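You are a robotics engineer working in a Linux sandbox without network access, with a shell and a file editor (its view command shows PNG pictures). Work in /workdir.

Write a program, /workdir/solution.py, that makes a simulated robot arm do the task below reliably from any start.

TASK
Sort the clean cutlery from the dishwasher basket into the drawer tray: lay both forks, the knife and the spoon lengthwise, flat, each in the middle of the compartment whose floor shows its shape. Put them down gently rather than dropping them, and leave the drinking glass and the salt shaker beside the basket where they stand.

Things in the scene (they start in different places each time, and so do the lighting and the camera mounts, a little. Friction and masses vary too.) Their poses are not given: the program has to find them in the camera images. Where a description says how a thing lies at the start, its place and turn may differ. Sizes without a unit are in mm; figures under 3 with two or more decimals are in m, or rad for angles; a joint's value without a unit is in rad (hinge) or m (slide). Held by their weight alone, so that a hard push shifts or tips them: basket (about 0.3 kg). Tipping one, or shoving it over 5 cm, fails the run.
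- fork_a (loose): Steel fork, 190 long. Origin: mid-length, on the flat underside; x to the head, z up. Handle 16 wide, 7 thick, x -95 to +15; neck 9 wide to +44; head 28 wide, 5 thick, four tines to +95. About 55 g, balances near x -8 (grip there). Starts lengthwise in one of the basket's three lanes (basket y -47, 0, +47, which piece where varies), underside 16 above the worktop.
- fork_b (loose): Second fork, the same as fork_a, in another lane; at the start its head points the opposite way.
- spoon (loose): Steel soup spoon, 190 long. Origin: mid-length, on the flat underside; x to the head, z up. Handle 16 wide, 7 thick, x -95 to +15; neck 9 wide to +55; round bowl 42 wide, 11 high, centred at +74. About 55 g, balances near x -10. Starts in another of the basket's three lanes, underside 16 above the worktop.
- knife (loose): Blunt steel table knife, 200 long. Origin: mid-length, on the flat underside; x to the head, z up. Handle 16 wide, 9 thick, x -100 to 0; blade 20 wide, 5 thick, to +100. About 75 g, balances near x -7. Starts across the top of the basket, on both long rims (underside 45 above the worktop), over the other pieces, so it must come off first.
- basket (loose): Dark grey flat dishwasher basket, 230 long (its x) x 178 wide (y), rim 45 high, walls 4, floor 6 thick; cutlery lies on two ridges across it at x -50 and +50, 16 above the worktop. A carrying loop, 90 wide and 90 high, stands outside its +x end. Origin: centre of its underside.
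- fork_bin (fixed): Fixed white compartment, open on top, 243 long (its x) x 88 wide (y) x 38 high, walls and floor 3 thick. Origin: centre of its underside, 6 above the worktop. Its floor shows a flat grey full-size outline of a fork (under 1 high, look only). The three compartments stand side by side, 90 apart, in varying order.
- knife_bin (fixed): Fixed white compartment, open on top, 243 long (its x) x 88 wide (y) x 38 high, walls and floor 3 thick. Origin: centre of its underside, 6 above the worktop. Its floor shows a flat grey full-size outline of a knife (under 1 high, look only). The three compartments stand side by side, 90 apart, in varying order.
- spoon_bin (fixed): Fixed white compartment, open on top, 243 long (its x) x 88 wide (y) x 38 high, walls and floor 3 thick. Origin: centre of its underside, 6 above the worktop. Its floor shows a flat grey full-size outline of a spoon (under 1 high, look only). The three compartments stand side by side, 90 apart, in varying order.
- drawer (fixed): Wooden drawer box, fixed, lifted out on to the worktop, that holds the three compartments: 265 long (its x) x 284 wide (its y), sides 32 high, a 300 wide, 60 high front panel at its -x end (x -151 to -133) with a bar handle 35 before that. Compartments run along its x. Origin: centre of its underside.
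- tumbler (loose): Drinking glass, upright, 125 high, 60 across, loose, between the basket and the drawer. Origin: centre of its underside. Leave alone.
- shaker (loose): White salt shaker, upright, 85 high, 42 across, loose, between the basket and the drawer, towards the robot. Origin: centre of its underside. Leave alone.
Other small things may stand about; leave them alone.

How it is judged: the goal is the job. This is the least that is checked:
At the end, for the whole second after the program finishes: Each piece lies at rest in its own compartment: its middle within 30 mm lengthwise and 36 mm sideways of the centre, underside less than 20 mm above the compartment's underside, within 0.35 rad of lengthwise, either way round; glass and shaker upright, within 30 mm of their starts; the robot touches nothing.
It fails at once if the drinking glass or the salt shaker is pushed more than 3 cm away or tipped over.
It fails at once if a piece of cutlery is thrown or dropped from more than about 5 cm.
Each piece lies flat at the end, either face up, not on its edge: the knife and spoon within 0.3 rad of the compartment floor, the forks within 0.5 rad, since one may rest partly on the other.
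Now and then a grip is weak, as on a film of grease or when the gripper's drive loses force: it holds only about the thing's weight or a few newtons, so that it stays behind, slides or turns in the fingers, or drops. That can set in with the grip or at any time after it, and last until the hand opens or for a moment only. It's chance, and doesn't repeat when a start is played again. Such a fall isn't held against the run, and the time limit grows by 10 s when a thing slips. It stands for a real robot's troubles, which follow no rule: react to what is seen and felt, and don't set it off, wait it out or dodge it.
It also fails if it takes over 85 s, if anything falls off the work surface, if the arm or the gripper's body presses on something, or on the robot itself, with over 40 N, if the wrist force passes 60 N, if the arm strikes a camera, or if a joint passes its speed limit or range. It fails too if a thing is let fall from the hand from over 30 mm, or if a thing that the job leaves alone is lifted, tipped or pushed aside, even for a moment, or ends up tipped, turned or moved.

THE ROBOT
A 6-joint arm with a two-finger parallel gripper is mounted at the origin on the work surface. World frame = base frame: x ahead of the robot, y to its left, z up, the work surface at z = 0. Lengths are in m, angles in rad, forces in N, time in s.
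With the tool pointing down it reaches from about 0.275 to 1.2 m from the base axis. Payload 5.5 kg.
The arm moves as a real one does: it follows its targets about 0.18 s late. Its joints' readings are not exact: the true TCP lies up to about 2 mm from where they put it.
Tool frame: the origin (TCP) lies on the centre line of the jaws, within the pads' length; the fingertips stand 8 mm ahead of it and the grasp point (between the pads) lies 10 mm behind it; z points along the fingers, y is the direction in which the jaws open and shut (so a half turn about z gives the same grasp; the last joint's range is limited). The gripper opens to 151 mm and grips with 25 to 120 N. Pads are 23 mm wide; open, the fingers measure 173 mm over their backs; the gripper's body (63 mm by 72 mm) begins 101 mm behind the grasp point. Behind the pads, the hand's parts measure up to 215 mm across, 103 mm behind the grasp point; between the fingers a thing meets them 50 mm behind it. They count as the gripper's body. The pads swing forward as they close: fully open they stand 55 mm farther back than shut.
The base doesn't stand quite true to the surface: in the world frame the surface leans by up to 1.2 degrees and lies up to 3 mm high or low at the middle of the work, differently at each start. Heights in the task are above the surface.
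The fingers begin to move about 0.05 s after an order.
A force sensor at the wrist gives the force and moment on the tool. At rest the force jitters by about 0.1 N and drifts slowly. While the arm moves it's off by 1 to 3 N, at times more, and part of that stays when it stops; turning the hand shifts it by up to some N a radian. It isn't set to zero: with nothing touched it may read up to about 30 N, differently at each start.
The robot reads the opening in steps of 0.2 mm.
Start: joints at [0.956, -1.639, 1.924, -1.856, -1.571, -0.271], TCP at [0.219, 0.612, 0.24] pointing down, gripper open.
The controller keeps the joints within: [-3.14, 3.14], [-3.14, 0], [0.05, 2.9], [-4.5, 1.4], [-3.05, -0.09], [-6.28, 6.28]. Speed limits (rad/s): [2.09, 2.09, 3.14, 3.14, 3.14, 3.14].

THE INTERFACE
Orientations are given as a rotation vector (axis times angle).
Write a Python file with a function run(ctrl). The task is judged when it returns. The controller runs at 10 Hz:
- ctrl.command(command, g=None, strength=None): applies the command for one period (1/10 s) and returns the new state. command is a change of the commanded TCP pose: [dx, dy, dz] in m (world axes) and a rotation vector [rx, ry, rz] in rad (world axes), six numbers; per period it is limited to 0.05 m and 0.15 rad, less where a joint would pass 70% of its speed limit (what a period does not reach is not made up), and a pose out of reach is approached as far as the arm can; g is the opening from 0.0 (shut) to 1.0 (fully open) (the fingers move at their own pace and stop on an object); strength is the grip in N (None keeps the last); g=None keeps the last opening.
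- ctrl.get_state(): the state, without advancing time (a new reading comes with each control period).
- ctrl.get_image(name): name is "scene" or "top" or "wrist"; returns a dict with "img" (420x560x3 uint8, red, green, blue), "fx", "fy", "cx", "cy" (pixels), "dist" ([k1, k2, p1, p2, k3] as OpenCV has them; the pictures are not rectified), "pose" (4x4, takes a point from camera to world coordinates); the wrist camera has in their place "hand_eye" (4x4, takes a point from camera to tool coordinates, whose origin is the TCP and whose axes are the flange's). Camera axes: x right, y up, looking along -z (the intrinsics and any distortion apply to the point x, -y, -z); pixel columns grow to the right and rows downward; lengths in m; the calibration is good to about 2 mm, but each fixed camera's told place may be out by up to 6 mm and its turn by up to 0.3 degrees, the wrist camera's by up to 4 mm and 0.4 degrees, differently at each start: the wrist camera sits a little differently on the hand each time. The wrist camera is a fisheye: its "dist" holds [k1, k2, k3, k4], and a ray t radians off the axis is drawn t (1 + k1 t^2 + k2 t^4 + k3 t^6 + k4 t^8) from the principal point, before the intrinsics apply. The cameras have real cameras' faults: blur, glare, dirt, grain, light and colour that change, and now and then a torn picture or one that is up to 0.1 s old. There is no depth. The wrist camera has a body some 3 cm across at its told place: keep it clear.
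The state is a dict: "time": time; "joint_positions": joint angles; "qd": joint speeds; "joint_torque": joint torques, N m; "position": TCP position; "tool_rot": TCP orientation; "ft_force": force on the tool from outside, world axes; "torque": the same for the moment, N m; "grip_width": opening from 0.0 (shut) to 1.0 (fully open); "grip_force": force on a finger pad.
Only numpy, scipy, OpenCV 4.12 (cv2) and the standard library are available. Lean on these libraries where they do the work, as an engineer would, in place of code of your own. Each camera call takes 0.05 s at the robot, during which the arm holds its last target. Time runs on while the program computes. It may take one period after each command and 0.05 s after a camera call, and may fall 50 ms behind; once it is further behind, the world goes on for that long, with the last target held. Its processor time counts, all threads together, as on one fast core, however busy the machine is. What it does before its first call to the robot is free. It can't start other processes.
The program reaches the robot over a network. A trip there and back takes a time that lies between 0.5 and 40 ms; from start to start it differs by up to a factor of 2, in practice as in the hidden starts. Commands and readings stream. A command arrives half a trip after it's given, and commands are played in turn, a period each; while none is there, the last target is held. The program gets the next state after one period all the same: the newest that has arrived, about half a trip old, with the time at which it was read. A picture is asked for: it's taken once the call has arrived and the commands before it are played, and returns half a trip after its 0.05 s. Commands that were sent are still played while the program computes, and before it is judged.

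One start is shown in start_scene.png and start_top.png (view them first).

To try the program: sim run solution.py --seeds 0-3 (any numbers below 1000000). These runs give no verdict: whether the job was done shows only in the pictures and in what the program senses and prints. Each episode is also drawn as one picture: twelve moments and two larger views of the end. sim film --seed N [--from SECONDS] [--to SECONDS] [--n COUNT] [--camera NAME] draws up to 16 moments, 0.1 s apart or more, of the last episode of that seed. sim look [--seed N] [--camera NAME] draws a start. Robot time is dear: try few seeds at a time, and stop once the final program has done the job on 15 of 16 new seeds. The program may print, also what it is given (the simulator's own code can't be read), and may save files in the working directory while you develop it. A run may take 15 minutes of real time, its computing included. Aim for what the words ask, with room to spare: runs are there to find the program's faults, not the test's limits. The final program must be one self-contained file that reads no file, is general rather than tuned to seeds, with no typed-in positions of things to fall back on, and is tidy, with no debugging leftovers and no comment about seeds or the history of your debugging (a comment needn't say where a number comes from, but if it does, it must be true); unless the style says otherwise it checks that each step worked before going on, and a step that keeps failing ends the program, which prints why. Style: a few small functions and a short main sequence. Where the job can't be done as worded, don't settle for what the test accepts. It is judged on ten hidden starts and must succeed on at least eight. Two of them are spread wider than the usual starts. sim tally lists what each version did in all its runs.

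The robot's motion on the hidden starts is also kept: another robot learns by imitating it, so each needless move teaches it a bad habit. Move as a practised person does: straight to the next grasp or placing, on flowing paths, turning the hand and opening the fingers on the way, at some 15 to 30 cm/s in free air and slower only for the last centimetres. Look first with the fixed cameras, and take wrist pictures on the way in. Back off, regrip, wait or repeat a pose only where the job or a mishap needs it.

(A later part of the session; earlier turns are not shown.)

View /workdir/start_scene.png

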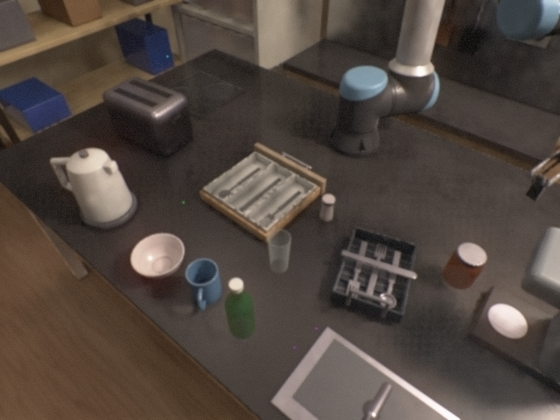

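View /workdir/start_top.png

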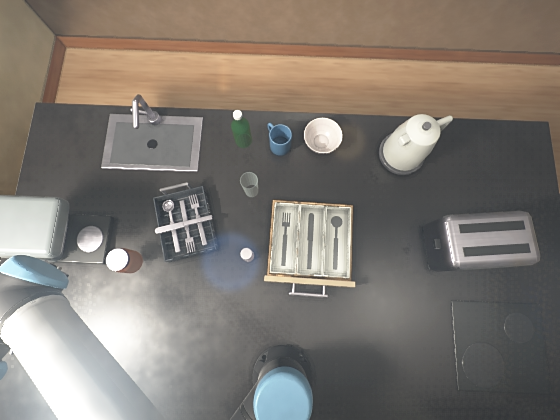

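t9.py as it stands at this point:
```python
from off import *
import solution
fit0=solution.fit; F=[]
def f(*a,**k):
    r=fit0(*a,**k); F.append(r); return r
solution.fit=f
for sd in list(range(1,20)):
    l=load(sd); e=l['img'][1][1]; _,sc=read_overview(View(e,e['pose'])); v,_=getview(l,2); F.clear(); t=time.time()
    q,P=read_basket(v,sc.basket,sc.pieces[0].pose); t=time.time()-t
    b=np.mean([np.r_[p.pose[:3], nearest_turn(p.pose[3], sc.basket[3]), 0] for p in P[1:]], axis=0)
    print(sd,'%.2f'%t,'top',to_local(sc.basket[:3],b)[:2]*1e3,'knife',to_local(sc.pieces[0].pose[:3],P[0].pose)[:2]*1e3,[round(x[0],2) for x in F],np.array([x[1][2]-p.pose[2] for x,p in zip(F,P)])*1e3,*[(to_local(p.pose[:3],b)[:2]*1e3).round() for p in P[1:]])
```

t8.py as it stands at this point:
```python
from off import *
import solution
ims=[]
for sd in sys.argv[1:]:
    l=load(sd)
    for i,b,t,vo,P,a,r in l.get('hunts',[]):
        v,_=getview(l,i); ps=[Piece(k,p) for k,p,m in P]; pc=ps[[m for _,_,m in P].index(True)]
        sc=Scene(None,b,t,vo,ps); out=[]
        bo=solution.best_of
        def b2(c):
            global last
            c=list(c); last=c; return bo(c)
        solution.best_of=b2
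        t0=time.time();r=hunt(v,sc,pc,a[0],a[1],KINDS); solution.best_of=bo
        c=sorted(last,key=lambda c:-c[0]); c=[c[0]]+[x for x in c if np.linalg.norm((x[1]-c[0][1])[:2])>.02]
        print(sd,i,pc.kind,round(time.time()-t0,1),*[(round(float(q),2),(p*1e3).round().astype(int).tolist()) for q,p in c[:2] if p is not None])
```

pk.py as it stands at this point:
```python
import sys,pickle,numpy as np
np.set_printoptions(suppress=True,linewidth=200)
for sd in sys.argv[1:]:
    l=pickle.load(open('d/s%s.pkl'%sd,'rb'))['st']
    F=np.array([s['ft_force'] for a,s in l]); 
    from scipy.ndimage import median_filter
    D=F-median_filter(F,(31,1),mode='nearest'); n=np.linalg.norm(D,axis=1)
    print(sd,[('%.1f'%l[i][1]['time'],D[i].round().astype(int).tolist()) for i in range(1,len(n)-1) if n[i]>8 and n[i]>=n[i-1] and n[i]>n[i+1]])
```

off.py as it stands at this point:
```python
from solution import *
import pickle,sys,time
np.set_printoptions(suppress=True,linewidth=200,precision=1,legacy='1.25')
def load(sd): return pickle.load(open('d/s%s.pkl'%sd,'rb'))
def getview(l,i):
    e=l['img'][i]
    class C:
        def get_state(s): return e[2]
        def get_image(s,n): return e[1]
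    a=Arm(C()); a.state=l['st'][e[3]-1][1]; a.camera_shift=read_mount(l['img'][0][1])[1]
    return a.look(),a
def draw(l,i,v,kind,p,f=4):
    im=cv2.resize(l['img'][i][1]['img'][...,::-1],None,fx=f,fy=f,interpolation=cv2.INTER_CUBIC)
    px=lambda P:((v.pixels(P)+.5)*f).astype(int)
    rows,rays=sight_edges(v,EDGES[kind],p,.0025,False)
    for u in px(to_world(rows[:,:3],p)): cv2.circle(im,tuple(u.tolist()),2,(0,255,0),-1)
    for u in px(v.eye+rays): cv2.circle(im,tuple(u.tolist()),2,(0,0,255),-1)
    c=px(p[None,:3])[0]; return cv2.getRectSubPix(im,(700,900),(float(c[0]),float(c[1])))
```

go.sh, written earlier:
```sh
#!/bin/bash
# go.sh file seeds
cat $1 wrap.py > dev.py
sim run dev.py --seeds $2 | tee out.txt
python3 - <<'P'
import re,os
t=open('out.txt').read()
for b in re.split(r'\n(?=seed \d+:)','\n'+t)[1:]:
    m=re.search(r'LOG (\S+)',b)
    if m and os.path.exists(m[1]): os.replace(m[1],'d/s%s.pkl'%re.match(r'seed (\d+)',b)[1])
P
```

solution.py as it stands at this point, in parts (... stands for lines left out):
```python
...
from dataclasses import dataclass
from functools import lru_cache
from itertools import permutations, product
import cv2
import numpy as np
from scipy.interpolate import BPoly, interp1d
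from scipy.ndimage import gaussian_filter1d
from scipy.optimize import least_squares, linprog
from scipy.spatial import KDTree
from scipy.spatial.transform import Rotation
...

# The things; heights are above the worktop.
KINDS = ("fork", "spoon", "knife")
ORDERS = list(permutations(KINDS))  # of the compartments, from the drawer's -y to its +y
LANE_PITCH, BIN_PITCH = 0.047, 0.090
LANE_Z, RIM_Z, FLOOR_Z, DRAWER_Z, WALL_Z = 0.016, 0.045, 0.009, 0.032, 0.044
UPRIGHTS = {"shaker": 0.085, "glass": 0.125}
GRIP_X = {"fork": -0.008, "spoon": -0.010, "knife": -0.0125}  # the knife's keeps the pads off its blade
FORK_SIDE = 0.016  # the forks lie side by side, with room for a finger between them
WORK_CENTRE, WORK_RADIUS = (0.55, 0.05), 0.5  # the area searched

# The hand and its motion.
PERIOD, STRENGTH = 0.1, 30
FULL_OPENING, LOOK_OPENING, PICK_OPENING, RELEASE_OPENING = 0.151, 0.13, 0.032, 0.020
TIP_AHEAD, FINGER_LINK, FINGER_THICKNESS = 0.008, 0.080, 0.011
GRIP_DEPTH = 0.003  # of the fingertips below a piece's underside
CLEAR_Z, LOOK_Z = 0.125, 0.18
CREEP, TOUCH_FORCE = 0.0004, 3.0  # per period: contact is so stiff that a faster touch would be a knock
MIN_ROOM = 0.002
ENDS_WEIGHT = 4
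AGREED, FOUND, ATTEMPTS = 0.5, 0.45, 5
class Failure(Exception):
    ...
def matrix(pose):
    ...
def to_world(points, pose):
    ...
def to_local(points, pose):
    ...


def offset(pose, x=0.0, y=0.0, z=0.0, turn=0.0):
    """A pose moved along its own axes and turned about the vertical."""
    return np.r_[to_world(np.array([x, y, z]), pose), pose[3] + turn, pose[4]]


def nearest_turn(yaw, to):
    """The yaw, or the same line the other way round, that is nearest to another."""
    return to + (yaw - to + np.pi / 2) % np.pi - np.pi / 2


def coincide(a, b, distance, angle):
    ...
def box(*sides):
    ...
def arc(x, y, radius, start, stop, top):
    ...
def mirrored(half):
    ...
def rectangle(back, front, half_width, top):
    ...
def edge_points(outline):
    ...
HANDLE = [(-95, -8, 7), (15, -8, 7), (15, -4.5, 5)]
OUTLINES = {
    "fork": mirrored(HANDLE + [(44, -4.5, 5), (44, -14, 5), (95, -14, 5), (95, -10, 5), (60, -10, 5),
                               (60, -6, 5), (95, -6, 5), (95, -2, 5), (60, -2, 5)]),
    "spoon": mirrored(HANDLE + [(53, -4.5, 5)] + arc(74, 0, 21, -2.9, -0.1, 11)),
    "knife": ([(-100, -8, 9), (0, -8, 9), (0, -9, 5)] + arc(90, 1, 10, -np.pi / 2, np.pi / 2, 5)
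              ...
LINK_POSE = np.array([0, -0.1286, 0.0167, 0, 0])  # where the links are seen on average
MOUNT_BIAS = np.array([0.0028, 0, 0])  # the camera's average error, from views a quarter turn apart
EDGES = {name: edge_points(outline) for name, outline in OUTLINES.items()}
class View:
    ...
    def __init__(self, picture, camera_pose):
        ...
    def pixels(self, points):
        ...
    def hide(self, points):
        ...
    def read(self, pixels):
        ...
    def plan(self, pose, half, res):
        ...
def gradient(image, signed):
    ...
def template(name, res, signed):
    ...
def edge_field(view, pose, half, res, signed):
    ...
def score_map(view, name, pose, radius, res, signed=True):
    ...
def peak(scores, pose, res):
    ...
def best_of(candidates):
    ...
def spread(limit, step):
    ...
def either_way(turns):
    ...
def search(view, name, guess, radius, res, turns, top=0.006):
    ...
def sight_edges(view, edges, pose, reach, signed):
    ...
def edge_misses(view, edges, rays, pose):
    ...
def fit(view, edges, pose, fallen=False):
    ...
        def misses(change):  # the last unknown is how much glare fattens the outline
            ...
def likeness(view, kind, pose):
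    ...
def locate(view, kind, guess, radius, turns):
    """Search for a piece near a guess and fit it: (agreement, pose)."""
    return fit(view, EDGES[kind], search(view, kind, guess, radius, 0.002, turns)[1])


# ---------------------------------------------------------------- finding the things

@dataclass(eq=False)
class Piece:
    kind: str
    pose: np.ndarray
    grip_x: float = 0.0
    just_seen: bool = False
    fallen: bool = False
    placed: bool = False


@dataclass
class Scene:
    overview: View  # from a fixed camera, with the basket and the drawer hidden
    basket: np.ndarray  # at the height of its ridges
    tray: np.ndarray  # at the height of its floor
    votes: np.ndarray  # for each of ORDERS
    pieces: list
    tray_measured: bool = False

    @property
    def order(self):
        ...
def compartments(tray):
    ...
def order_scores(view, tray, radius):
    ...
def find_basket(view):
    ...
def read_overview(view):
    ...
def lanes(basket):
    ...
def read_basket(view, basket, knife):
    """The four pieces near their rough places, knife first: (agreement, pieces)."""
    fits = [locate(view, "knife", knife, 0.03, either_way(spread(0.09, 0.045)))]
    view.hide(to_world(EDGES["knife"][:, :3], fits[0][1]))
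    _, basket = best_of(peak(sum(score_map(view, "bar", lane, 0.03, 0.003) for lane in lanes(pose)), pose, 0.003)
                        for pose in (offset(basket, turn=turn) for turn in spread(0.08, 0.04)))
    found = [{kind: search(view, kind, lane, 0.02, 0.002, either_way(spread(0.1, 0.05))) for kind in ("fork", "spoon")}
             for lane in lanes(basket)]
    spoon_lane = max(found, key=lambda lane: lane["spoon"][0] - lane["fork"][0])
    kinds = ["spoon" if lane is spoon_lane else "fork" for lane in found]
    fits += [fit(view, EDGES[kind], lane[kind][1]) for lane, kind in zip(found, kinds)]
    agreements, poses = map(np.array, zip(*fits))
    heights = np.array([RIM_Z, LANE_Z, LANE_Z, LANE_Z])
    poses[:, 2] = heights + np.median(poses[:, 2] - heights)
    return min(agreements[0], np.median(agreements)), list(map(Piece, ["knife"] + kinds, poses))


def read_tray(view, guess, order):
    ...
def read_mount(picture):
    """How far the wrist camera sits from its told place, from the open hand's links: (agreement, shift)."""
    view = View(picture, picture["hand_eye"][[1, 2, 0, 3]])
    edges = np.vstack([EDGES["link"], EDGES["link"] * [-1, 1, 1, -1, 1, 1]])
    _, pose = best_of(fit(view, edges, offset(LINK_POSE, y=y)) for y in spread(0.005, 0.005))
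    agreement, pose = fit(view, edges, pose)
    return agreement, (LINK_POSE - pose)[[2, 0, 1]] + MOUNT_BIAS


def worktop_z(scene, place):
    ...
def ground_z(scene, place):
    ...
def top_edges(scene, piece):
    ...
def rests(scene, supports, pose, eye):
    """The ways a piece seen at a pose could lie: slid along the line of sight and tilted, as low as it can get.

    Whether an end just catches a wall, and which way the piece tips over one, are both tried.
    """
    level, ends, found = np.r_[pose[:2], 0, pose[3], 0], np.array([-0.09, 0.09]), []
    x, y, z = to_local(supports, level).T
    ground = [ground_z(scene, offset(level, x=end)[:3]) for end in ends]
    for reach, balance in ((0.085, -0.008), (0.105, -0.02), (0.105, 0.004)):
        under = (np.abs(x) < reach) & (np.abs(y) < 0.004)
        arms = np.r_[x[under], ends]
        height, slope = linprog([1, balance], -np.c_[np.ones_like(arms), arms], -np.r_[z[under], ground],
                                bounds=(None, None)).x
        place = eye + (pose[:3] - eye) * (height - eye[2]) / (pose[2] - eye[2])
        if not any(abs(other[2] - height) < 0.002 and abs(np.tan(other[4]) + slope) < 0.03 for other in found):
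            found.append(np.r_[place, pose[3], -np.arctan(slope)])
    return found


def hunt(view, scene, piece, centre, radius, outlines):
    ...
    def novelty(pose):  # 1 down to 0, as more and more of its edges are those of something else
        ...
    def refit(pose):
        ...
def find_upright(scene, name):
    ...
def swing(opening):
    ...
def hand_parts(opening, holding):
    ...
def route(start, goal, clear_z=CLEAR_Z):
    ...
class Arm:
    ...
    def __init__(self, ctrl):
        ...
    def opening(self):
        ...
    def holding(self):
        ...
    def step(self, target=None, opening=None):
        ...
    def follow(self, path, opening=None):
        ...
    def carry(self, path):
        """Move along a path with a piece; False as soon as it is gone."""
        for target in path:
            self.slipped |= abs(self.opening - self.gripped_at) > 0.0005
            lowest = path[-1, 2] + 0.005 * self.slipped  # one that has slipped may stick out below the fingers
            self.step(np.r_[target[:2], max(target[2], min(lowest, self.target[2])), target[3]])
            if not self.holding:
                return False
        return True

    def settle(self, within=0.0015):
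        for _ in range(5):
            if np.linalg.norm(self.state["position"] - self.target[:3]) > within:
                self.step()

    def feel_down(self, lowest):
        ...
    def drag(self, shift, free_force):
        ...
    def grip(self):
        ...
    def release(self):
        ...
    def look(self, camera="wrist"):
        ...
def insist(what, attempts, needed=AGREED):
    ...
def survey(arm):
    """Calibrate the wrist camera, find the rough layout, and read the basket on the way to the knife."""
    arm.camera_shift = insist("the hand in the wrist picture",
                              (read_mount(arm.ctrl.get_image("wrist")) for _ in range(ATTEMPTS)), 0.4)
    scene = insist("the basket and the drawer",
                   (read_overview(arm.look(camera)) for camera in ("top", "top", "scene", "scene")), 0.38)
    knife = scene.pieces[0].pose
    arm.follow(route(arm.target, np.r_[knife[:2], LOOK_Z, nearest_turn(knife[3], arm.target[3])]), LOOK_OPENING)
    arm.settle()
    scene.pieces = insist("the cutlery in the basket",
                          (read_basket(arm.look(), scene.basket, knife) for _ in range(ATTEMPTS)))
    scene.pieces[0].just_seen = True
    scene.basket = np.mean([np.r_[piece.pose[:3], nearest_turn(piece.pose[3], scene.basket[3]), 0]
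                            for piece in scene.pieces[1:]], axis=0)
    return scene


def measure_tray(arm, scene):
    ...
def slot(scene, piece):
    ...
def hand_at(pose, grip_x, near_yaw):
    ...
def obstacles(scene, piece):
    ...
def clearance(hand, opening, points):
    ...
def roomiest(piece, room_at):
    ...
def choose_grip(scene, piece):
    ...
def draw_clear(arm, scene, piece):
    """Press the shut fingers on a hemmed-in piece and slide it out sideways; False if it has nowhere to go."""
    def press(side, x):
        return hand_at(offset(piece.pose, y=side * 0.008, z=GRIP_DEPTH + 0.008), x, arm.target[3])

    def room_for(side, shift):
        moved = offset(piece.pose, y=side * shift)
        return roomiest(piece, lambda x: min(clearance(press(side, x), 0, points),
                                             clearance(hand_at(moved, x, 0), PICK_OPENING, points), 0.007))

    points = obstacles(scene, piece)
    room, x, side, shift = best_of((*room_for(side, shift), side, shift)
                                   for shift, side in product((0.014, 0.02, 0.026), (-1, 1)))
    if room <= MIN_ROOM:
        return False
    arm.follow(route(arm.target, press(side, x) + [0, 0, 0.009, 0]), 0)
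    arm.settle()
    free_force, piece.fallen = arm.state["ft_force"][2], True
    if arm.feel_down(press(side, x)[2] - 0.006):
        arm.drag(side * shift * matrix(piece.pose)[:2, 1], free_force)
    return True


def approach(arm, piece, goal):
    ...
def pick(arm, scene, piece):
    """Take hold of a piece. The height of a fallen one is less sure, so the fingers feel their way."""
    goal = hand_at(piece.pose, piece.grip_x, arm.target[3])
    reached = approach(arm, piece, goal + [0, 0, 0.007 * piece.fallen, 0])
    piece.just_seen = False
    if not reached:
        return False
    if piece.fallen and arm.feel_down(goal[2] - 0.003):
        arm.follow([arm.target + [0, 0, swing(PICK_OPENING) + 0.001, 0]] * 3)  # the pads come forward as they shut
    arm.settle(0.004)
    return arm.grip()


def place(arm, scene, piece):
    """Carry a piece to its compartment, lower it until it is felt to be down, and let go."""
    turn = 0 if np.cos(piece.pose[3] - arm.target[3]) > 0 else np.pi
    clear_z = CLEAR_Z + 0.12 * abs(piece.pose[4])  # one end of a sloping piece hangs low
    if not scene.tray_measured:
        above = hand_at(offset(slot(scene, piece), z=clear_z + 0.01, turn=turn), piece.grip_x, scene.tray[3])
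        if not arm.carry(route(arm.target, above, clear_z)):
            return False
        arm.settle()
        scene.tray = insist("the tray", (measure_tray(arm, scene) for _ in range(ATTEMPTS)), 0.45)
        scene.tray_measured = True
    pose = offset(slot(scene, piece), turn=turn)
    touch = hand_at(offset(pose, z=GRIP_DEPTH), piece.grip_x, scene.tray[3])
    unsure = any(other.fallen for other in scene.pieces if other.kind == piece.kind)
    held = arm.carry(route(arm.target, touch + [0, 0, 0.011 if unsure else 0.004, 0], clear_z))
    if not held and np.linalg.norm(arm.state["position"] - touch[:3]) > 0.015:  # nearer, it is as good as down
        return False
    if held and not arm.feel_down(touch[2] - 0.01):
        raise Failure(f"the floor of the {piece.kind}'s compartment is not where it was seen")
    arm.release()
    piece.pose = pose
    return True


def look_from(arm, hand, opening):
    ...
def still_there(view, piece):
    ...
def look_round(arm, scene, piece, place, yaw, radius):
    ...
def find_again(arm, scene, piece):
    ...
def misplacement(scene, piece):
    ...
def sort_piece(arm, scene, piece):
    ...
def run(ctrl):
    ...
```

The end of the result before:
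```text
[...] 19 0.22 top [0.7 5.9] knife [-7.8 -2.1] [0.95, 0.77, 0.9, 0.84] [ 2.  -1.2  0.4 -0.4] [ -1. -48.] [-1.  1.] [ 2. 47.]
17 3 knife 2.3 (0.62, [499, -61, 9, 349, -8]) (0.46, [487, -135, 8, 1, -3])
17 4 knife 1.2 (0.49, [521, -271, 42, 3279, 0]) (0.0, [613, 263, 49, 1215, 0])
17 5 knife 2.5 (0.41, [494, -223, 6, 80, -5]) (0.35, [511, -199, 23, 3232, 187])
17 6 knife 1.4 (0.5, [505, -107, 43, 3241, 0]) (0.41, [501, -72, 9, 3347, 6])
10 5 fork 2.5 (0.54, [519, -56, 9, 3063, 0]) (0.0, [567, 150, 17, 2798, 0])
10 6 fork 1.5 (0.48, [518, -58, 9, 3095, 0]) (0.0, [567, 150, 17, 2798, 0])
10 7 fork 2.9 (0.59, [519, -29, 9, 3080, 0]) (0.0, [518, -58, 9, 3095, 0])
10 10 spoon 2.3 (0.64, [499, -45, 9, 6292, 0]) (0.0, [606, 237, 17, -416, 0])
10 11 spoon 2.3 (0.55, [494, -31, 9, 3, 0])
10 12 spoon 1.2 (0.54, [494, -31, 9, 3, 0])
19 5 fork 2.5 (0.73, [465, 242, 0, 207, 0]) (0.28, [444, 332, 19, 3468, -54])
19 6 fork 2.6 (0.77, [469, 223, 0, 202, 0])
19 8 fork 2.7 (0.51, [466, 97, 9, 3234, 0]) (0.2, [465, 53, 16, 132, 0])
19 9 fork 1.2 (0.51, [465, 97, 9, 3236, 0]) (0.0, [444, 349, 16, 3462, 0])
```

```bash
cd /workdir; python3 - <<'E'
s=open('solution.py').read()
def rep(a,b):
    global s
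    assert s.count(a)==1,a
    s=s.replace(a,b)
rep('''def nearest_turn(''','''def at_height(pose, eye, z):
    """A pose slid along the line of sight to a height."""
    return np.r_[eye + (pose[:3] - eye) * (z - eye[2]) / (pose[2] - eye[2]), pose[3:]]


def nearest_turn(''')
rep('''    poses[:, 2] = heights + np.median(poses[:, 2] - heights)
    return min(agreements[0], np.median(agreements)), list(map(Piece, ["knife"] + kinds, poses))''','''    heights += np.median(poses[:, 2] - heights)
    pieces = [Piece(kind, at_height(pose, view.eye, z)) for kind, pose, z in zip(["knife"] + kinds, poses, heights)]
    return min(agreements[0], np.median(agreements)), pieces''')
rep('''        place = eye + (pose[:3] - eye) * (height - eye[2]) / (pose[2] - eye[2])
''','')
rep("np.r_[place, pose[3], -np.arctan(slope)]","np.r_[at_height(pose, eye, height)[:4], -np.arctan(slope)]")
rep('''        arms = np.r_''','''        walls = under & (z > max(ground) + 0.02)
        under &= ~(walls & (walls.sum() > 25))  # it would not stay on a wall that runs along it
        arms = np.r_''')
open('solution.py','w').write(s)
E
python3 t9.py | grep "^3 \|^11\|^17\|^18";python3 t8.py 17 16| cut -c1-120; ./go.sh solution.py 200-207 | grep -v "drawn\|LOG\|printed" | sed 's/array//g; s/dtype=float32//; s/(forces smoothed.*limit)//'; python3 pk.py 200 201 202 203 204 205 206 207 | cut -c1-330
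```

```text
3 0.24 top [ 3.3 -0.6] knife [3.4 0.8] [0.93, 0.93, 0.9, 0.99] [ 0.8 -0.8 10.4 -4.2] [ -6. -47.] [ 4. -1.] [ 2. 48.]
11 0.20 top [-2.5 -4.7] knife [-19.2   8.2] [0.92, 0.86, 0.8, 0.92] [ 2.3 10.4 -2.3 -2.9] [-10. -47.] [8. 0.] [ 2. 47.]
17 0.23 top [-4.   2.6] knife [-8.2 12.8] [0.83, 0.95, 0.84, 0.99] [-0.1 17.7  0.1 -0.9] [ -5. -47.] [ 9. -2.] [-4. 49.]
18 0.22 top [ 4.  -0.3] knife [-9.5  0. ] [0.93, 0.93, 1.0, 0.89] [ 1.  26.6 -1.  -3.8] [ -1. -47.] [-4. -1.] [ 5. 48.]
17 3 knife 2.5 (0.62, [499, -61, 9, 349, -8]) (0.46, [487, -135, 8, 1, -3])
17 4 knife 1.4 (0.47, [532, -268, 40, 3221, 368]) (0.26, [517, -281, 1, 3395, 57])
17 5 knife 2.5 (0.41, [494, -223, 6, 80, -5]) (0.35, [511, -199, 23, 3232, 187])
17 6 knife 1.4 (0.5, [505, -107, 43, 3241, 0]) (0.41, [501, -72, 9, 3347, 6])
16 3 knife 2.6 (0.67, [480, 35, 50, 553, 0]) (0.44, [511, -111, 15, 3068, 3])
seed 200: ran (36.99 s, 0.57 s of it while the program computed)
  peaks : {'wrist_N': 22.22, 'joint_speed': 0.28}
        0.1 read_mount (0.79, ([ 1.7,  0.2, -0.6]))
        0.5 read_overview (0.63, ([0.47, 0.38, 0.54, 0.44, 0.37, 0.37], ))
        2.8 locate ('knife', 0.94, ([11.6, 17. ,  2.3, 18.2,  0. ]))
        3.0 read_basket (0.83, -2.4)
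        7.4 read_tray (0.92, ([564.3, -72.8,  11.3,  27. ,   0. ]))
            touch True dz 0.8 crept 4.0 w 13.9 F 36.8 
       11.9 locate ('spoon', 0.88, ([ 0.7, -0.1, 10.8,  9.2,  0. ]))
            touch True dz -0.7 crept 5.6 w 13.7 F 37.3 
       20.7 locate ('fork', 0.83, ([ 1. ,  0.5, -3.6, 11. ,  0. ]))
            touch True dz 0.1 crept 4.8 w 13.7 F 35.2 
       29.1 locate ('fork', 0.8, ([ 1.6, -0.3, -3. ,  3. ,  0. ]))
            touch True dz 0.5 crept 4.4 w 13.9 F 37.7 
    all four pieces are sorted
seed 201: ran (41.79 s, 0.57 s of it while the program computed)
  peaks : {'wrist_N': 18.25, 'joint_speed': 0.31}
        0.1 read_mount (0.81, ([ 3.2,  1.4, -1.1]))
        0.5 read_overview (0.66, ([0.5 , 0.45, 0.44, 0.49, 0.57, 0.67], ))
        3.0 locate ('knife', 0.94, ([-1.7, 10.5,  1.4, -2. ,  0. ]))
        3.2 read_basket (0.94, -0.2)
        8.6 read_tray (0.87, ([ 519.3, -250. ,    3.9,  -37.4,    0. ]))
            touch True dz -1.1 crept 6.0 w 15.1 F 33.3 
       14.6 locate ('fork', 0.77, ([-1.6, -3. , -3.5, 11.5,  0. ]))
            touch True dz -0.7 crept 10.8 w 15.1 F 15.9 SLIP
       24.5 locate ('fork', 0.8, ([-1.5, -2.7, -4.9, 10.2,  0. ]))
            touch True dz -0.3 crept 5.2 w 13.7 F 34.5 
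       33.0 locate ('spoon', 0.92, ([-0.6, -3.3,  5.9,  6.2,  0. ]))
            touch True dz -0.8 crept 5.6 w 13.7 F 33.2 
    all four pieces are sorted
seed 202: stopped at 9.59 s: the force at the wrist passed 60 N (9.59 s, 0.55 s of it while the program computed)
  peaks : {'wrist_N': 60.38, 'joint_speed': 0.25}
        0.1 read_mount (0.51, ([-1. ,  0.5,  5.1]))
        0.5 read_overview (0.48, ([0.46, 0.54, 0.5 , 0.64, 0.46, 0.48], ))
        3.1 locate ('knife', 0.85, ([  1.3,   8.6,  -4.9, -18.8,   0. ]))
        3.2 read_basket (0.84, -7.1)
        8.1 read_tray (0.96, ([ 500. , -179.9,    0.5, -102. ,    0. ]))
            touch True dz 5.3 crept 0.8 w 14.2 F 55.5 
seed 203: ran (36.93 s, 0.53 s of it while the program computed)
  peaks : {'wrist_N': 25.76, 'joint_speed': 0.29}
        0.1 read_mount (0.76, ([ 3.8, -0.4, -3.6]))
        0.5 read_overview (0.61, ([0.54, 0.48, 0.49, 0.54, 0.6 , 0.71], ))
        2.9 locate ('knife', 0.95, ([  5. , -13.7,   0.8,  17.7,   0. ]))
        3.0 read_basket (0.9, 0.3)
        7.8 read_tray (0.92, ([ 526.1, -154.7,   12.5,  -43.6,    0. ]))
            touch True dz 0.2 crept 4.8 w 15.1 F 38.7 
       12.9 locate ('spoon', 0.94, ([-0.7, -1.8, -3.5, -5.6,  0. ]))
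            touch True dz 0.1 crept 10.0 w 14.7 F 20.6 SLIP
       21.9 locate ('fork', 0.81, ([-1.4, -1.6, -5.9,  8.6,  0. ]))
            touch True dz 0.4 crept 4.4 w 13.7 F 32.8 
       29.4 locate ('fork', 0.81, ([-0. , -2.4, -5.8,  3. ,  0. ]))
            touch True dz 0.2 crept 4.8 w 13.4 F 39.7 
    all four pieces are sorted
seed 204: ran (38.34 s, 0.56 s of it while the program computed)
  peaks : {'wrist_N': 20.8, 'joint_speed': 0.25}
        0.1 read_mount (0.83, ([ 3. ,  1.5, -0.5]))
        0.5 read_overview (0.53, ([0.48, 0.66, 0.44, 0.57, 0.53, 0.46], ))
        2.7 locate ('knife', 0.88, ([ 3.5, 10.9,  4.6,  0.8,  0. ]))
        2.9 read_basket (0.88, 4.2)
        7.6 read_tray (0.94, ([676.7, -43.3,  10.2,  -4.9,   0. ]))
            touch True dz 0.1 crept 4.8 w 13.7 F 34.1 
       12.7 locate ('fork', 0.9, ([-1.5,  0.2, -4.7, -5.8,  0. ]))
            touch True dz -0.2 crept 5.2 w 13.7 F 36.0 
       21.5 locate ('fork', 0.85, ([-0.7, -0.7, -0.1,  1.7,  0. ]))
            touch True dz -0.1 crept 5.2 w 13.7 F 36.7 
       30.4 locate ('spoon', 0.93, ([-0.3, -0.8, -2.8, -0.3,  0. ]))
            touch True dz 0.2 crept 4.8 w 13.7 F 36.9 
    all four pieces are sorted
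seed 205: ran (41.95 s, 0.55 s of it while the program computed)
  peaks : {'wrist_N': 16.5, 'joint_speed': 0.3}
        0.1 read_mount (0.74, ([-0.6,  2. ,  1.1]))
        0.5 read_overview (0.63, ([0.49, 0.53, 0.51, 0.5 , 0.65, 0.58], ))
        2.9 locate ('knife', 0.8, ([ 7.1,  5.6,  1.8, 10.2,  0. ]))
        3.0 read_basket (0.8, 0.6)
        7.9 read_tray (0.94, ([ 525.6, -135.3,    9.4,   67.8,    0. ]))
            touch True dz 0.9 crept 9.2 w 12.9 F 36.4 SLIP
       14.2 locate ('fork', 0.83, ([-1.8,  0. , -4.5,  3.6,  0. ]))
            touch True dz -0.8 crept 5.6 w 13.7 F 33.5 
       22.7 locate ('fork', 0.73, ([-1.9, -0.5, -4.1,  3.8,  0. ]))
            touch True dz -0.8 crept 10.8 w 14.7 F 21.3 SLIP
       32.5 locate ('spoon', 0.95, ([-1.1, -0.8, -2.6,  2.2,  0. ]))
            touch True dz -0.7 crept 10.8 w 14.9 F 18.5 SLIP
    all four pieces are sorted
seed 206: ran (37.79 s, 0.71 s of it while the program computed)
  peaks : {'wrist_N': 18.16, 'joint_speed': 0.26}
        0.1 read_mount (0.72, ([ 0.9,  0.5, -0.5]))
        0.6 read_overview (0.66, ([0.54, 0.45, 0.61, 0.5 , 0.45, 0.44], ))
        3.1 locate ('knife', 0.94, ([ 2.9, -3.9, -2.7, -8.8,  0. ]))
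        3.3 read_basket (0.88, -3.4)
        7.7 read_tray (0.93, ([652.1, -94.8,   9.6,  71.1,   0. ]))
            touch True dz -0.3 crept 5.2 w 13.7 F 36.3 
       12.5 locate ('fork', 0.83, ([-2.1, -0.2, -4.8,  5. ,  0. ]))
            touch True dz -1.1 crept 6.0 w 13.7 F 35.8 
       20.8 locate ('spoon', 0.95, ([-1.2, -1.1,  7.5,  3. ,  0. ]))
            touch True dz -1.6 crept 6.4 w 13.7 F 32.9 
       29.7 locate ('fork', 0.76, ([-1.3, -0.7, -4.9,  6.1,  0. ]))
            touch True dz -0.6 crept 5.6 w 13.7 F 36.5 
    all four pieces are sorted
seed 207: ran (39.23 s, 0.64 s of it while the program computed)
  peaks : {'wrist_N': 19.84, 'joint_speed': 0.27}
        0.1 read_mount (0.54, ([ 0.6,  1.7, -1.4]))
        0.6 read_overview (0.6, ([0.49, 0.46, 0.45, 0.49, 0.57, 0.67], ))
        2.8 locate ('knife', 0.92, ([  7.8,  -6.8,   4.4, -13.5,   0. ]))
        2.9 read_basket (0.91, 4.5)
        8.1 read_tray (0.91, ([656.3, -69.3,  11. ,  -5. ,   0. ]))
            touch True dz -1.2 crept 6.0 w 15.6 F 33.8 
       13.6 locate ('fork', 0.94, ([  3. ,  -1.2,  -0.6, -10.7,   0. ]))
            touch True dz -2.0 crept 6.8 w 13.4 F 32.2 
       21.9 locate ('fork', 0.77, ([ 3.1, -1.5, -0.1, -5.9,  0. ]))
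            touch True dz -2.6 crept 7.6 w 13.4 F 37.3 
       30.6 locate ('spoon', 0.94, ([ 3.5, -1.2, -0.3, -3.1,  0. ]))
            touch True dz -1.6 crept 6.4 w 13.4 F 32.9 
    all four pieces are sorted
8 run
200 [('4.5', [-4, 2, 11]), ('9.5', [-5, 1, 11]), ('12.9', [-2, 2, 13]), ('17.6', [-6, 3, 13]), ('21.7', [-3, -1, 15]), ('26.1', [-4, 2, 9]), ('30.1', [-4, -3, 14]), ('34.4', [-7, 2, 14])]
201 [('4.7', [-2, 0, 15]), ('15.6', [-3, -3, 16]), ('25.5', [-3, -2, 15]), ('30.0', [-4, 2, 9]), ('34.0', [-1, -5, 14])]
202 [('4.7', [-8, -3, 24])]
203 [('4.5', [-3, -2, 14]), ('10.2', [-6, 3, 14]), ('13.9', [-2, 1, 11]), ('22.9', [-2, 3, 15]), ('30.3', [-3, 0, 14]), ('34.3', [-8, 2, 15])]
204 [('9.9', [-3, 1, 7]), ('13.8', [-2, 0, 8]), ('18.4', [-6, 2, 12]), ('22.6', [-2, 0, 8]), ('27.2', [-7, 2, 13]), ('35.7', [-6, 1, 12])]
205 [('4.5', [-4, 3, 8]), ('11.3', [-1, 1, 9]), ('15.2', [-4, -4, 15]), ('23.7', [-4, -4, 15]), ('33.5', [-3, -3, 10])]
206 [('4.9', [-4, 3, 11]), ('10.1', [-5, 1, 9]), ('13.5', [-4, -4, 14]), ('18.0', [-5, 1, 10]), ('21.8', [-2, -3, 11]), ('30.7', [-3, -1, 14]), ('35.2', [-6, 1, 11])]
207 [('4.4', [-3, -2, 13]), ('14.6', [-4, 5, 14]), ('22.9', [-3, 0, 15]), ('27.8', [-6, 1, 13]), ('31.6', [-2, 1, 11])]
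```

```bash
cd /workdir; cat > t10.py <<'E'
from off import *
ims=[]
for sd in (202,207,117,9):
    p=load(sd)['img'][0][1]; v=View(p,p['hand_eye'][[1,2,0,3]]); E=np.vstack([EDGES["link"], EDGES["link"] * [-1, 1, 1, -1, 1, 1]])
    q,sh=read_mount(p); pose=LINK_POSE.copy(); pose[[2,0,1]]-=sh-MOUNT_BIAS; q,pose=fit(v,E,pose)
    im=cv2.resize(p['img'][250:,:,::-1],None,fx=3,fy=3,interpolation=cv2.INTER_CUBIC); px=lambda P:((v.pixels(P)+.5-[0,250])*3).astype(int)
    rows,rays=sight_edges(v,E,pose,.0025,True)
    for u in px(to_world(rows[:,:3],pose)): cv2.circle(im,tuple(u.tolist()),2,(0,255,0),-1)
    for u in px(v.eye+rays): cv2.circle(im,tuple(u.tolist()),2,(0,0,255),-1)
    ims.append(im)
cv2.imwrite('m.png',np.vstack(ims))
E
python3 t10.py
```

View /workdir/m.png

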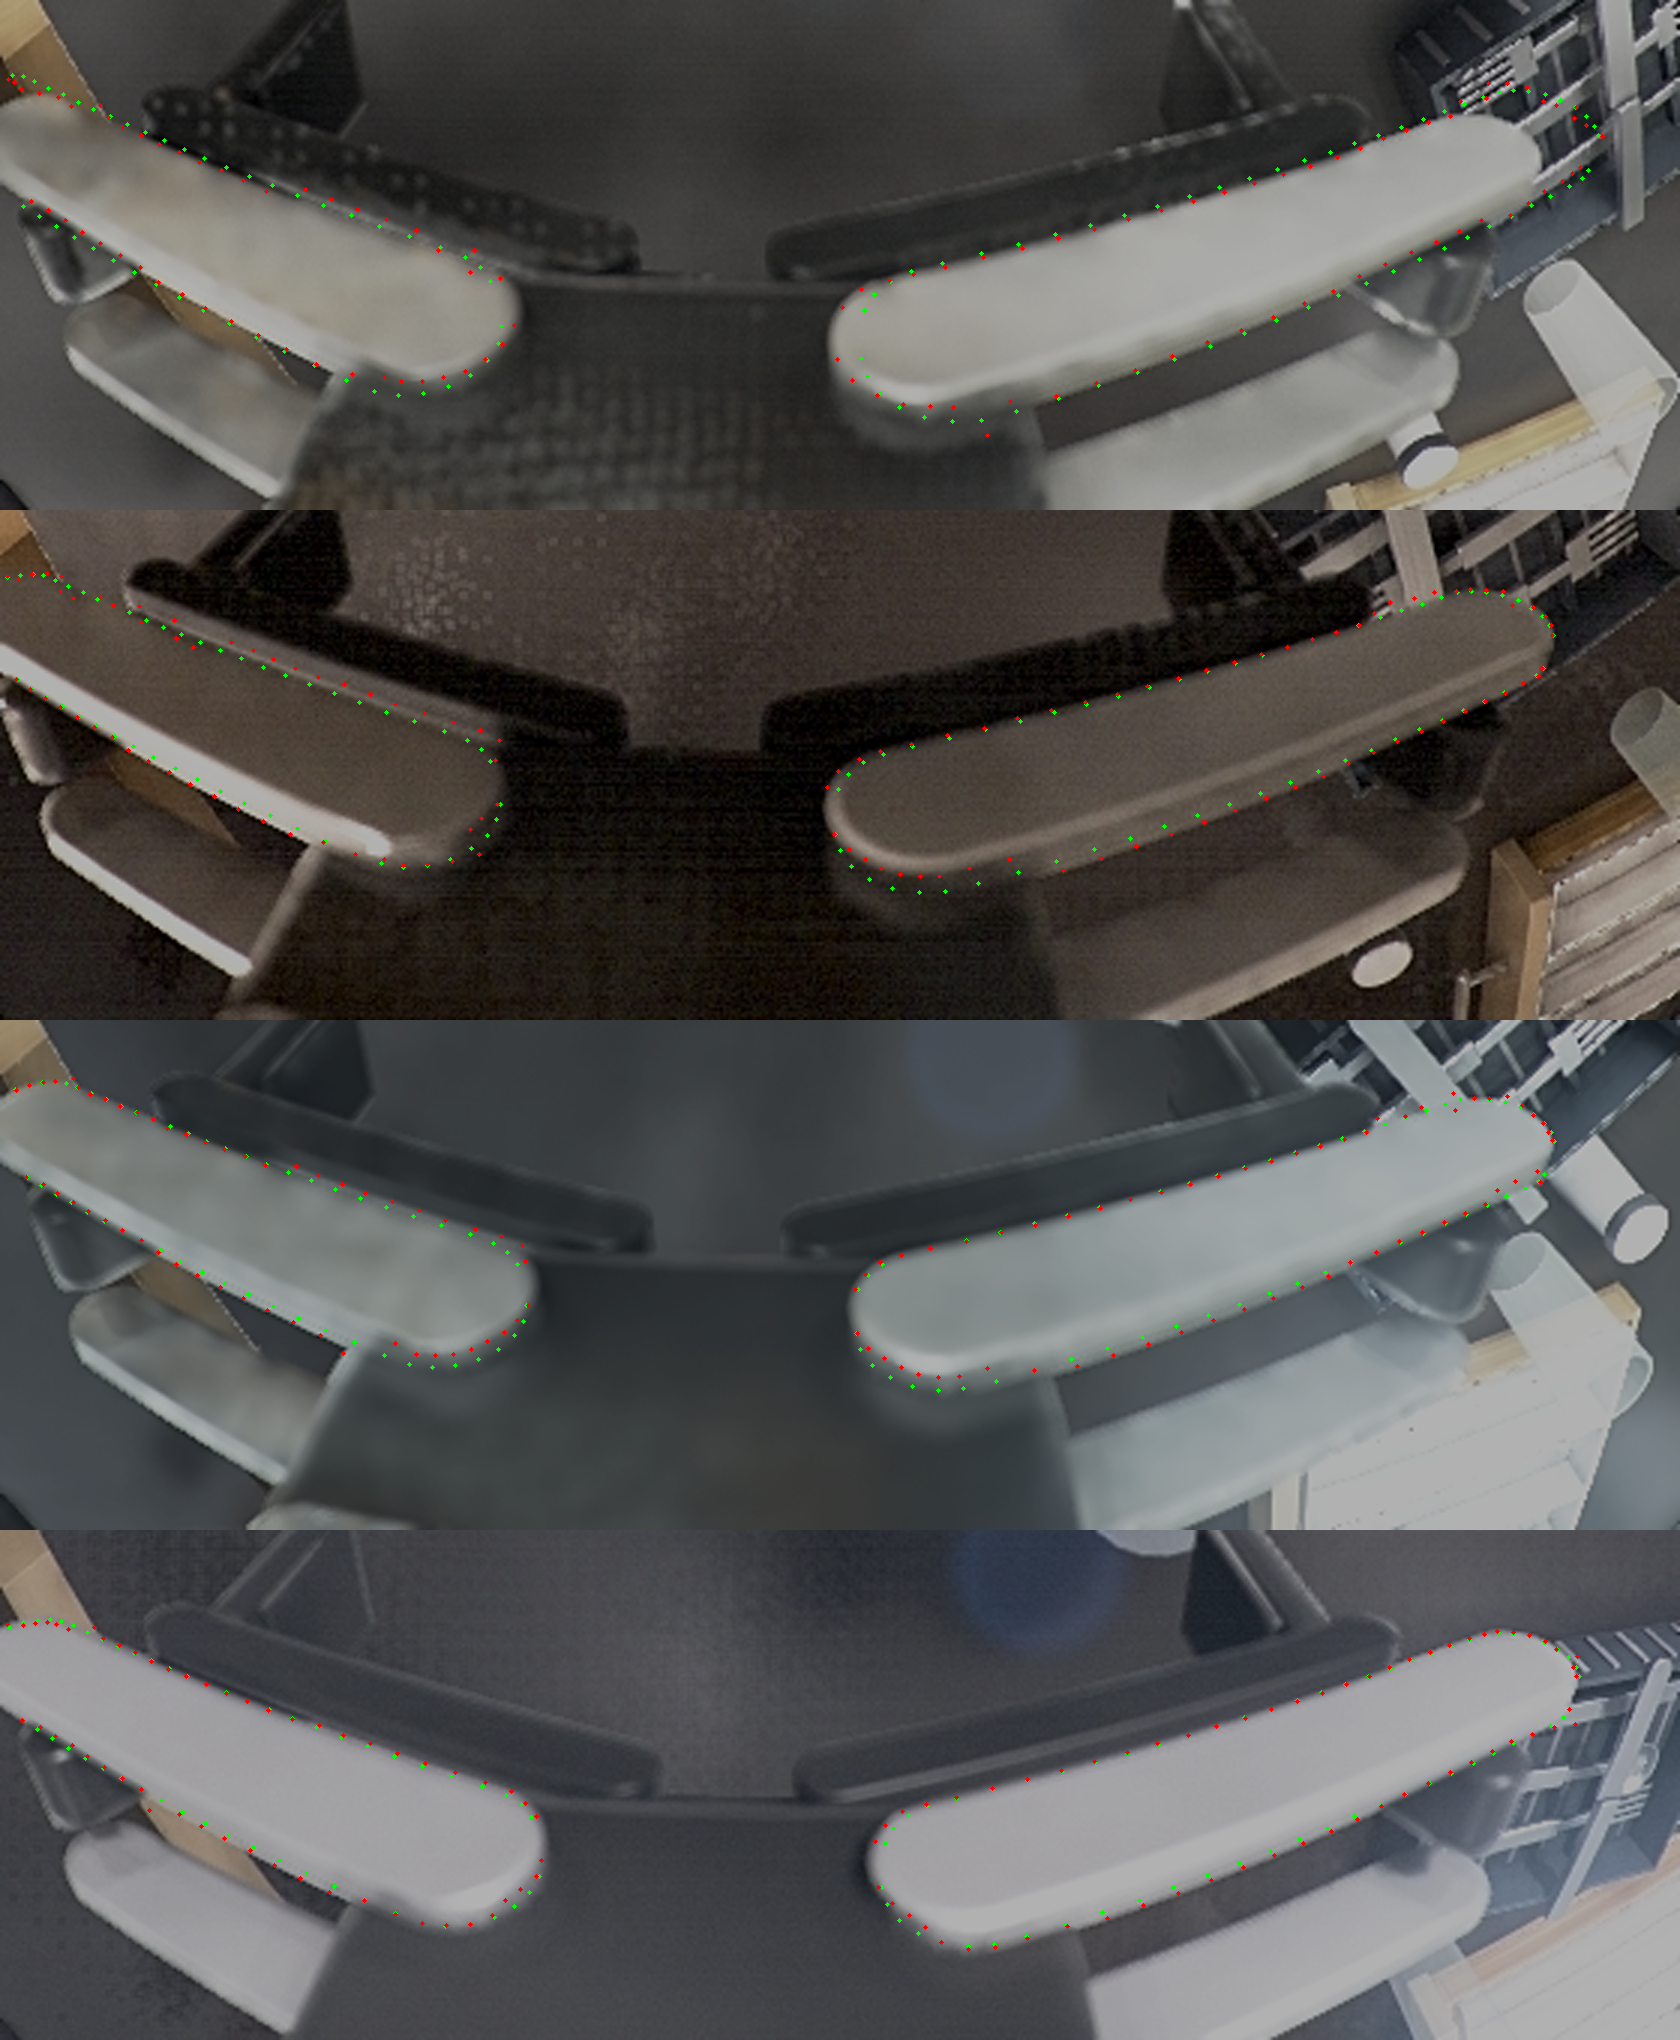

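```bash
cd /workdir; python3 - <<'E'
s=open('solution.py').read()
def rep(a,b):
    global s
    assert s.count(a)==1,a
    s=s.replace(a,b)
rep('''    _, pose = best_of(fit(view, edges, offset(LINK_POSE, y=y)) for y in spread(0.005, 0.005))
    agreement, pose = fit(view, edges, pose)
''','''    fits = [fit(view, edges, offset(LINK_POSE, *shift)) for shift in product((-0.002, 0.002), repeat=3)]
    fits += [fit(view, edges, pose) for _, pose in fits]
    agreement, pose = best_of((agreement * (np.linalg.norm((pose - LINK_POSE)[:3]) < 0.0055), pose)
                              for agreement, pose in fits)
''')
rep('''    tray_measured: bool = False
''','''    tray_measured: bool = False
    floor_error: float = None  # felt minus seen, once a piece has been set down
''')
rep('''    unsure = any(other.fallen for other in scene.pieces if other.kind == piece.kind)
    held = arm.carry(route(arm.target, touch + [0, 0, 0.011 if unsure else 0.004, 0], clear_z))
''','''    unsure = any(other.fallen for other in scene.pieces if other.kind == piece.kind)
    margin = 0.011 if unsure else 0.006 if scene.floor_error is None else 0.0028 + scene.floor_error
    held = arm.carry(route(arm.target, touch + [0, 0, margin, 0], clear_z))
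''')
rep('''    arm.release()
''','''    if held and not unsure and not arm.slipped:
        scene.floor_error = arm.state["position"][2] - touch[2]
    arm.release()
''')
rep("0.005 * self.slipped","0.004 * self.slipped")
rep("arm.settle(0.004)","arm.settle()")
rep("def settle(self, within=0.0015)","def settle(self)")
rep("> within:","> 0.0015:")
open('solution.py','w').write(s)
E
cat > t10.py <<'E'
from off import *
for sd in list(range(1,20))+list(range(100,120))+list(range(200,208)):
    p=load(sd)['img'][0][1]; t=time.time(); q,sh=read_mount(p); print(sd,round(q,2),(sh-MOUNT_BIAS)*1e3,round(np.linalg.norm(sh-MOUNT_BIAS)*1e3,1),end=' | ')
print(time.time()-t)
E
python3 t10.py
```

```text
1 0.82 [1.9 1.7 0.4] 2.6 | 2 0.81 [ 2.4 -0.5 -0. ] 2.5 | 3 0.82 [-0.8 -0.2  1.9] 2.1 | 4 0.79 [-0.8 -0.5 -3. ] 3.2 | 5 0.89 [-1.5 -1.5 -3. ] 3.7 | 6 0.76 [-0.8 -0.6  3.9] 4.0 | 7 0.81 [-0.8  1.2  1.8] 2.3 | 8 0.68 [0.4 2.  1.2] 2.4 | 9 0.74 [-0.2 -2.1  1.3] 2.5 | 10 0.84 [ 1.9  2.3 -1.1] 3.2 | 11 0.78 [ 2.8 -1.2 -0.9] 3.2 | 12 0.84 [-1.1 -0.5  2. ] 2.3 | 13 0.79 [ 0.4 -2.6  1.7] 3.1 | 14 0.72 [ 1.7 -1.7  0.9] 2.6 | 15 0.75 [-0.4  2.7  2.2] 3.5 | 16 0.76 [2.1 0.2 2. ] 2.9 | 17 0.87 [-2.1  1.1  2.3] 3.3 | 18 0.81 [ 2.4 -1.   2.2] 3.4 | 19 0.85 [1.3 1.9 0.1] 2.4 | 100 0.8 [2.6 1.3 0.7] 3.0 | 101 0.81 [ 1.2 -0.1  2. ] 2.3 | 102 0.85 [-1.6  0.9 -2.8] 3.4 | 103 0.76 [ 1.1 -1.7 -0.1] 2.0 | 104 0.85 [1.4 1.2 1.8] 2.5 | 105 0.87 [-0.6 -3.3  0.8] 3.4 | 106 0.76 [-0.1 -1.3  1.2] 1.7 | 107 0.81 [ 0.1 -0.5 -0.9] 1.0 | 108 0.78 [ 2.9  0.3 -1.6] 3.3 | 109 0.85 [-0.6 -3.8  0.1] 3.9 | 110 0.86 [1.9 0.3 2.7] 3.3 | 111 0.75 [ 0.2 -0.5  1.2] 1.3 | 112 0.75 [-1.2 -2.3  1.2] 2.8 | 113 0.84 [-4.  -0.1  0.1] 4.0 | 114 0.76 [ 1.2 -0.7 -2. ] 2.4 | 115 0.87 [-1.5  0.1 -3.8] 4.0 | 116 0.86 [-1.8  1.6 -2.1] 3.2 | 117 0.65 [-1.6  0.2 -3.5] 3.8 | 118 0.79 [-0.9  1.9 -1.3] 2.5 | 119 0.85 [ 3.1 -0.   2.8] 4.2 | 200 0.83 [-1.   0.2 -0.7] 1.3 | 201 0.82 [ 0.4  1.3 -1.2] 1.8 | 202 0.72 [ 2.5  2.1 -0.8] 3.3 | 203 0.83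 [ 1.  -0.2 -3.3] 3.5 | 204 0.83 [ 0.2  1.5 -0.5] 1.6 | 205 0.83 [-3.   1.7  0.7] 3.5 | 206 0.78 [-1.9  0.5 -0.4] 2.1 | 207 0.61 [-2.3  1.7 -0.9] 3.0 | 0.24634456634521484
```

```bash
cd /workdir; python3 - <<'E'
s=open('solution.py').read()
def rep(a,b):
    global s
    assert s.count(a)==1,a
    s=s.replace(a,b)
rep('''            if not self.holding:
                return False
        return True
''','''            if not self.holding:  # sink no farther, and see whether the fingers catch it again
                self.follow([np.r_[target[:2], max(self.target[2], self.state["position"][2]), target[3]]] * 2)
                if not self.holding:
                    return False
        return True
''')
rep('"knife": -0.0125','"knife": -0.014')
open('solution.py','w').write(s)
E
f(){ grep -v "drawn\|LOG\|printed\|locate\|read_[obt]" | sed 's/array//g; s/dtype=float32//; s/(forces smoothed.*limit)//'; }; ./go.sh solution.py 202-202 | f; ./go.sh solution.py 208-215 | f
```

```text
seed 202: ran (38.26 s, 0.71 s of it while the program computed)
  peaks : {'wrist_N': 27.98, 'joint_speed': 0.28}
        0.2 read_mount (0.72, ([ 5.3,  2.1, -0.8]))
            touch True dz -0.3 crept 7.2 w 13.9 F 39.4 
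            touch True dz -0.9 crept 4.4 w 13.7 F 39.8 
            touch True dz 0.2 crept 2.4 w 13.7 F 32.3 
            touch True dz 0.2 crept 3.6 w 13.7 F 36.8 
    all four pieces are sorted
1 run
seed 208: ran (43.33 s, 0.61 s of it while the program computed)
  peaks : {'wrist_N': 29.35, 'joint_speed': 0.32}
        0.2 read_mount (0.73, ([ 1.9, -0.8,  1.4]))
            touch True dz -1.8 crept 12.8 w 13.7 F 55.7 SLIP
            touch True dz -1.5 crept 8.4 w 13.4 F 36.2 
            touch True dz -1.6 crept 4.0 w 13.7 F 38.2 
            touch True dz -1.3 crept 3.6 w 13.7 F 39.4 
    all four pieces are sorted
seed 209: ran (38.23 s, 0.74 s of it while the program computed)
  peaks : {'wrist_N': 22.93, 'joint_speed': 0.33}
        0.2 read_mount (0.7, ([2.7, 0.4, 1.9]))
            touch True dz -0.7 crept 7.6 w 13.7 F 36.8 
            touch True dz -1.0 crept 4.0 w 13.7 F 34.4 
            touch True dz -0.9 crept 3.6 w 13.4 F 37.2 
            touch True dz -1.2 crept 4.0 w 13.4 F 35.0 
    all four pieces are sorted
seed 210: ran (45.88 s, 0.61 s of it while the program computed)
  peaks : {'wrist_N': 24.35, 'joint_speed': 0.33}
        0.2 read_mount (0.89, ([ 5. , -2. ,  0.7]))
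    lost the knife at 5.7 s
            touch True dz -0.3 crept 7.2 w 13.9 F 38.8 
            touch True dz -1.1 crept 4.4 w 13.7 F 32.5 
            touch True dz -0.7 crept 3.6 w 14.4 F 25.5 
            touch True dz -0.9 crept 4.0 w 13.7 F 38.7 
    all four pieces are sorted
seed 211: ran (37.14 s, 0.66 s of it while the program computed)
  peaks : {'wrist_N': 19.85, 'joint_speed': 0.24}
        0.2 read_mount (0.76, ([ 1.1,  0.8, -0.3]))
            touch True dz -0.6 crept 7.6 w 13.7 F 37.6 
            touch True dz -0.9 crept 4.0 w 13.7 F 34.9 
            touch True dz -0.9 crept 3.6 w 13.7 F 33.1 
            touch True dz -1.2 crept 4.0 w 13.7 F 34.9 
    all four pieces are sorted
seed 212: ran (39.36 s, 0.68 s of it while the program computed)
  peaks : {'wrist_N': 22.12, 'joint_speed': 0.28}
        0.2 read_mount (0.8, ([5.4, 1.7, 2.1]))
            touch True dz -0.3 crept 7.2 w 13.9 F 36.5 
            touch True dz 0.2 crept 3.2 w 13.7 F 33.2 
            touch True dz -0.1 crept 4.0 w 13.7 F 36.5 
            touch True dz -0.3 crept 4.0 w 13.7 F 36.7 
    all four pieces are sorted
seed 213: ran (43.71 s, 0.75 s of it while the program computed)
  peaks : {'wrist_N': 11.22, 'joint_speed': 0.3}
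        0.2 read_mount (0.81, ([ 3.9, -1.1,  0.7]))
            touch True dz -0.8 crept 11.6 w 13.7 F 56.6 SLIP
            touch True dz -1.4 crept 8.4 w 13.9 F 27.9 
    lost the fork at 24.6 s
            touch True dz -1.9 crept 4.0 w 13.7 F 32.2 
            touch True dz -1.2 crept 7.2 w 12.9 F 36.2 SLIP
    all four pieces are sorted
seed 214: ran (40.32 s, 0.7 s of it while the program computed)
  peaks : {'wrist_N': 18.6, 'joint_speed': 0.32}
        0.3 read_mount (0.7, ([ 1.1, -0.5, -0.7]))
            touch True dz -0.4 crept 7.2 w 13.7 F 31.7 
            touch True dz -0.8 crept 4.0 w 13.7 F 31.6 
            touch True dz -0.7 crept 3.6 w 13.7 F 34.9 
            touch True dz -0.6 crept 3.6 w 13.7 F 33.5 
    all four pieces are sorted
seed 215: ran (38.34 s, 0.8 s of it while the program computed)
  peaks : {'wrist_N': 16.06, 'joint_speed': 0.31}
        0.2 read_mount (0.77, ([ 1.7, -0.6, -1. ]))
            touch True dz -0.4 crept 7.2 w 13.7 F 34.3 
            touch True dz -0.1 crept 3.2 w 13.4 F 30.5 
            touch True dz 0.3 crept 3.2 w 13.4 F 30.7 
            touch True dz 0.3 crept 3.6 w 13.2 F 30.8 
    all four pieces are sorted
8 run
```

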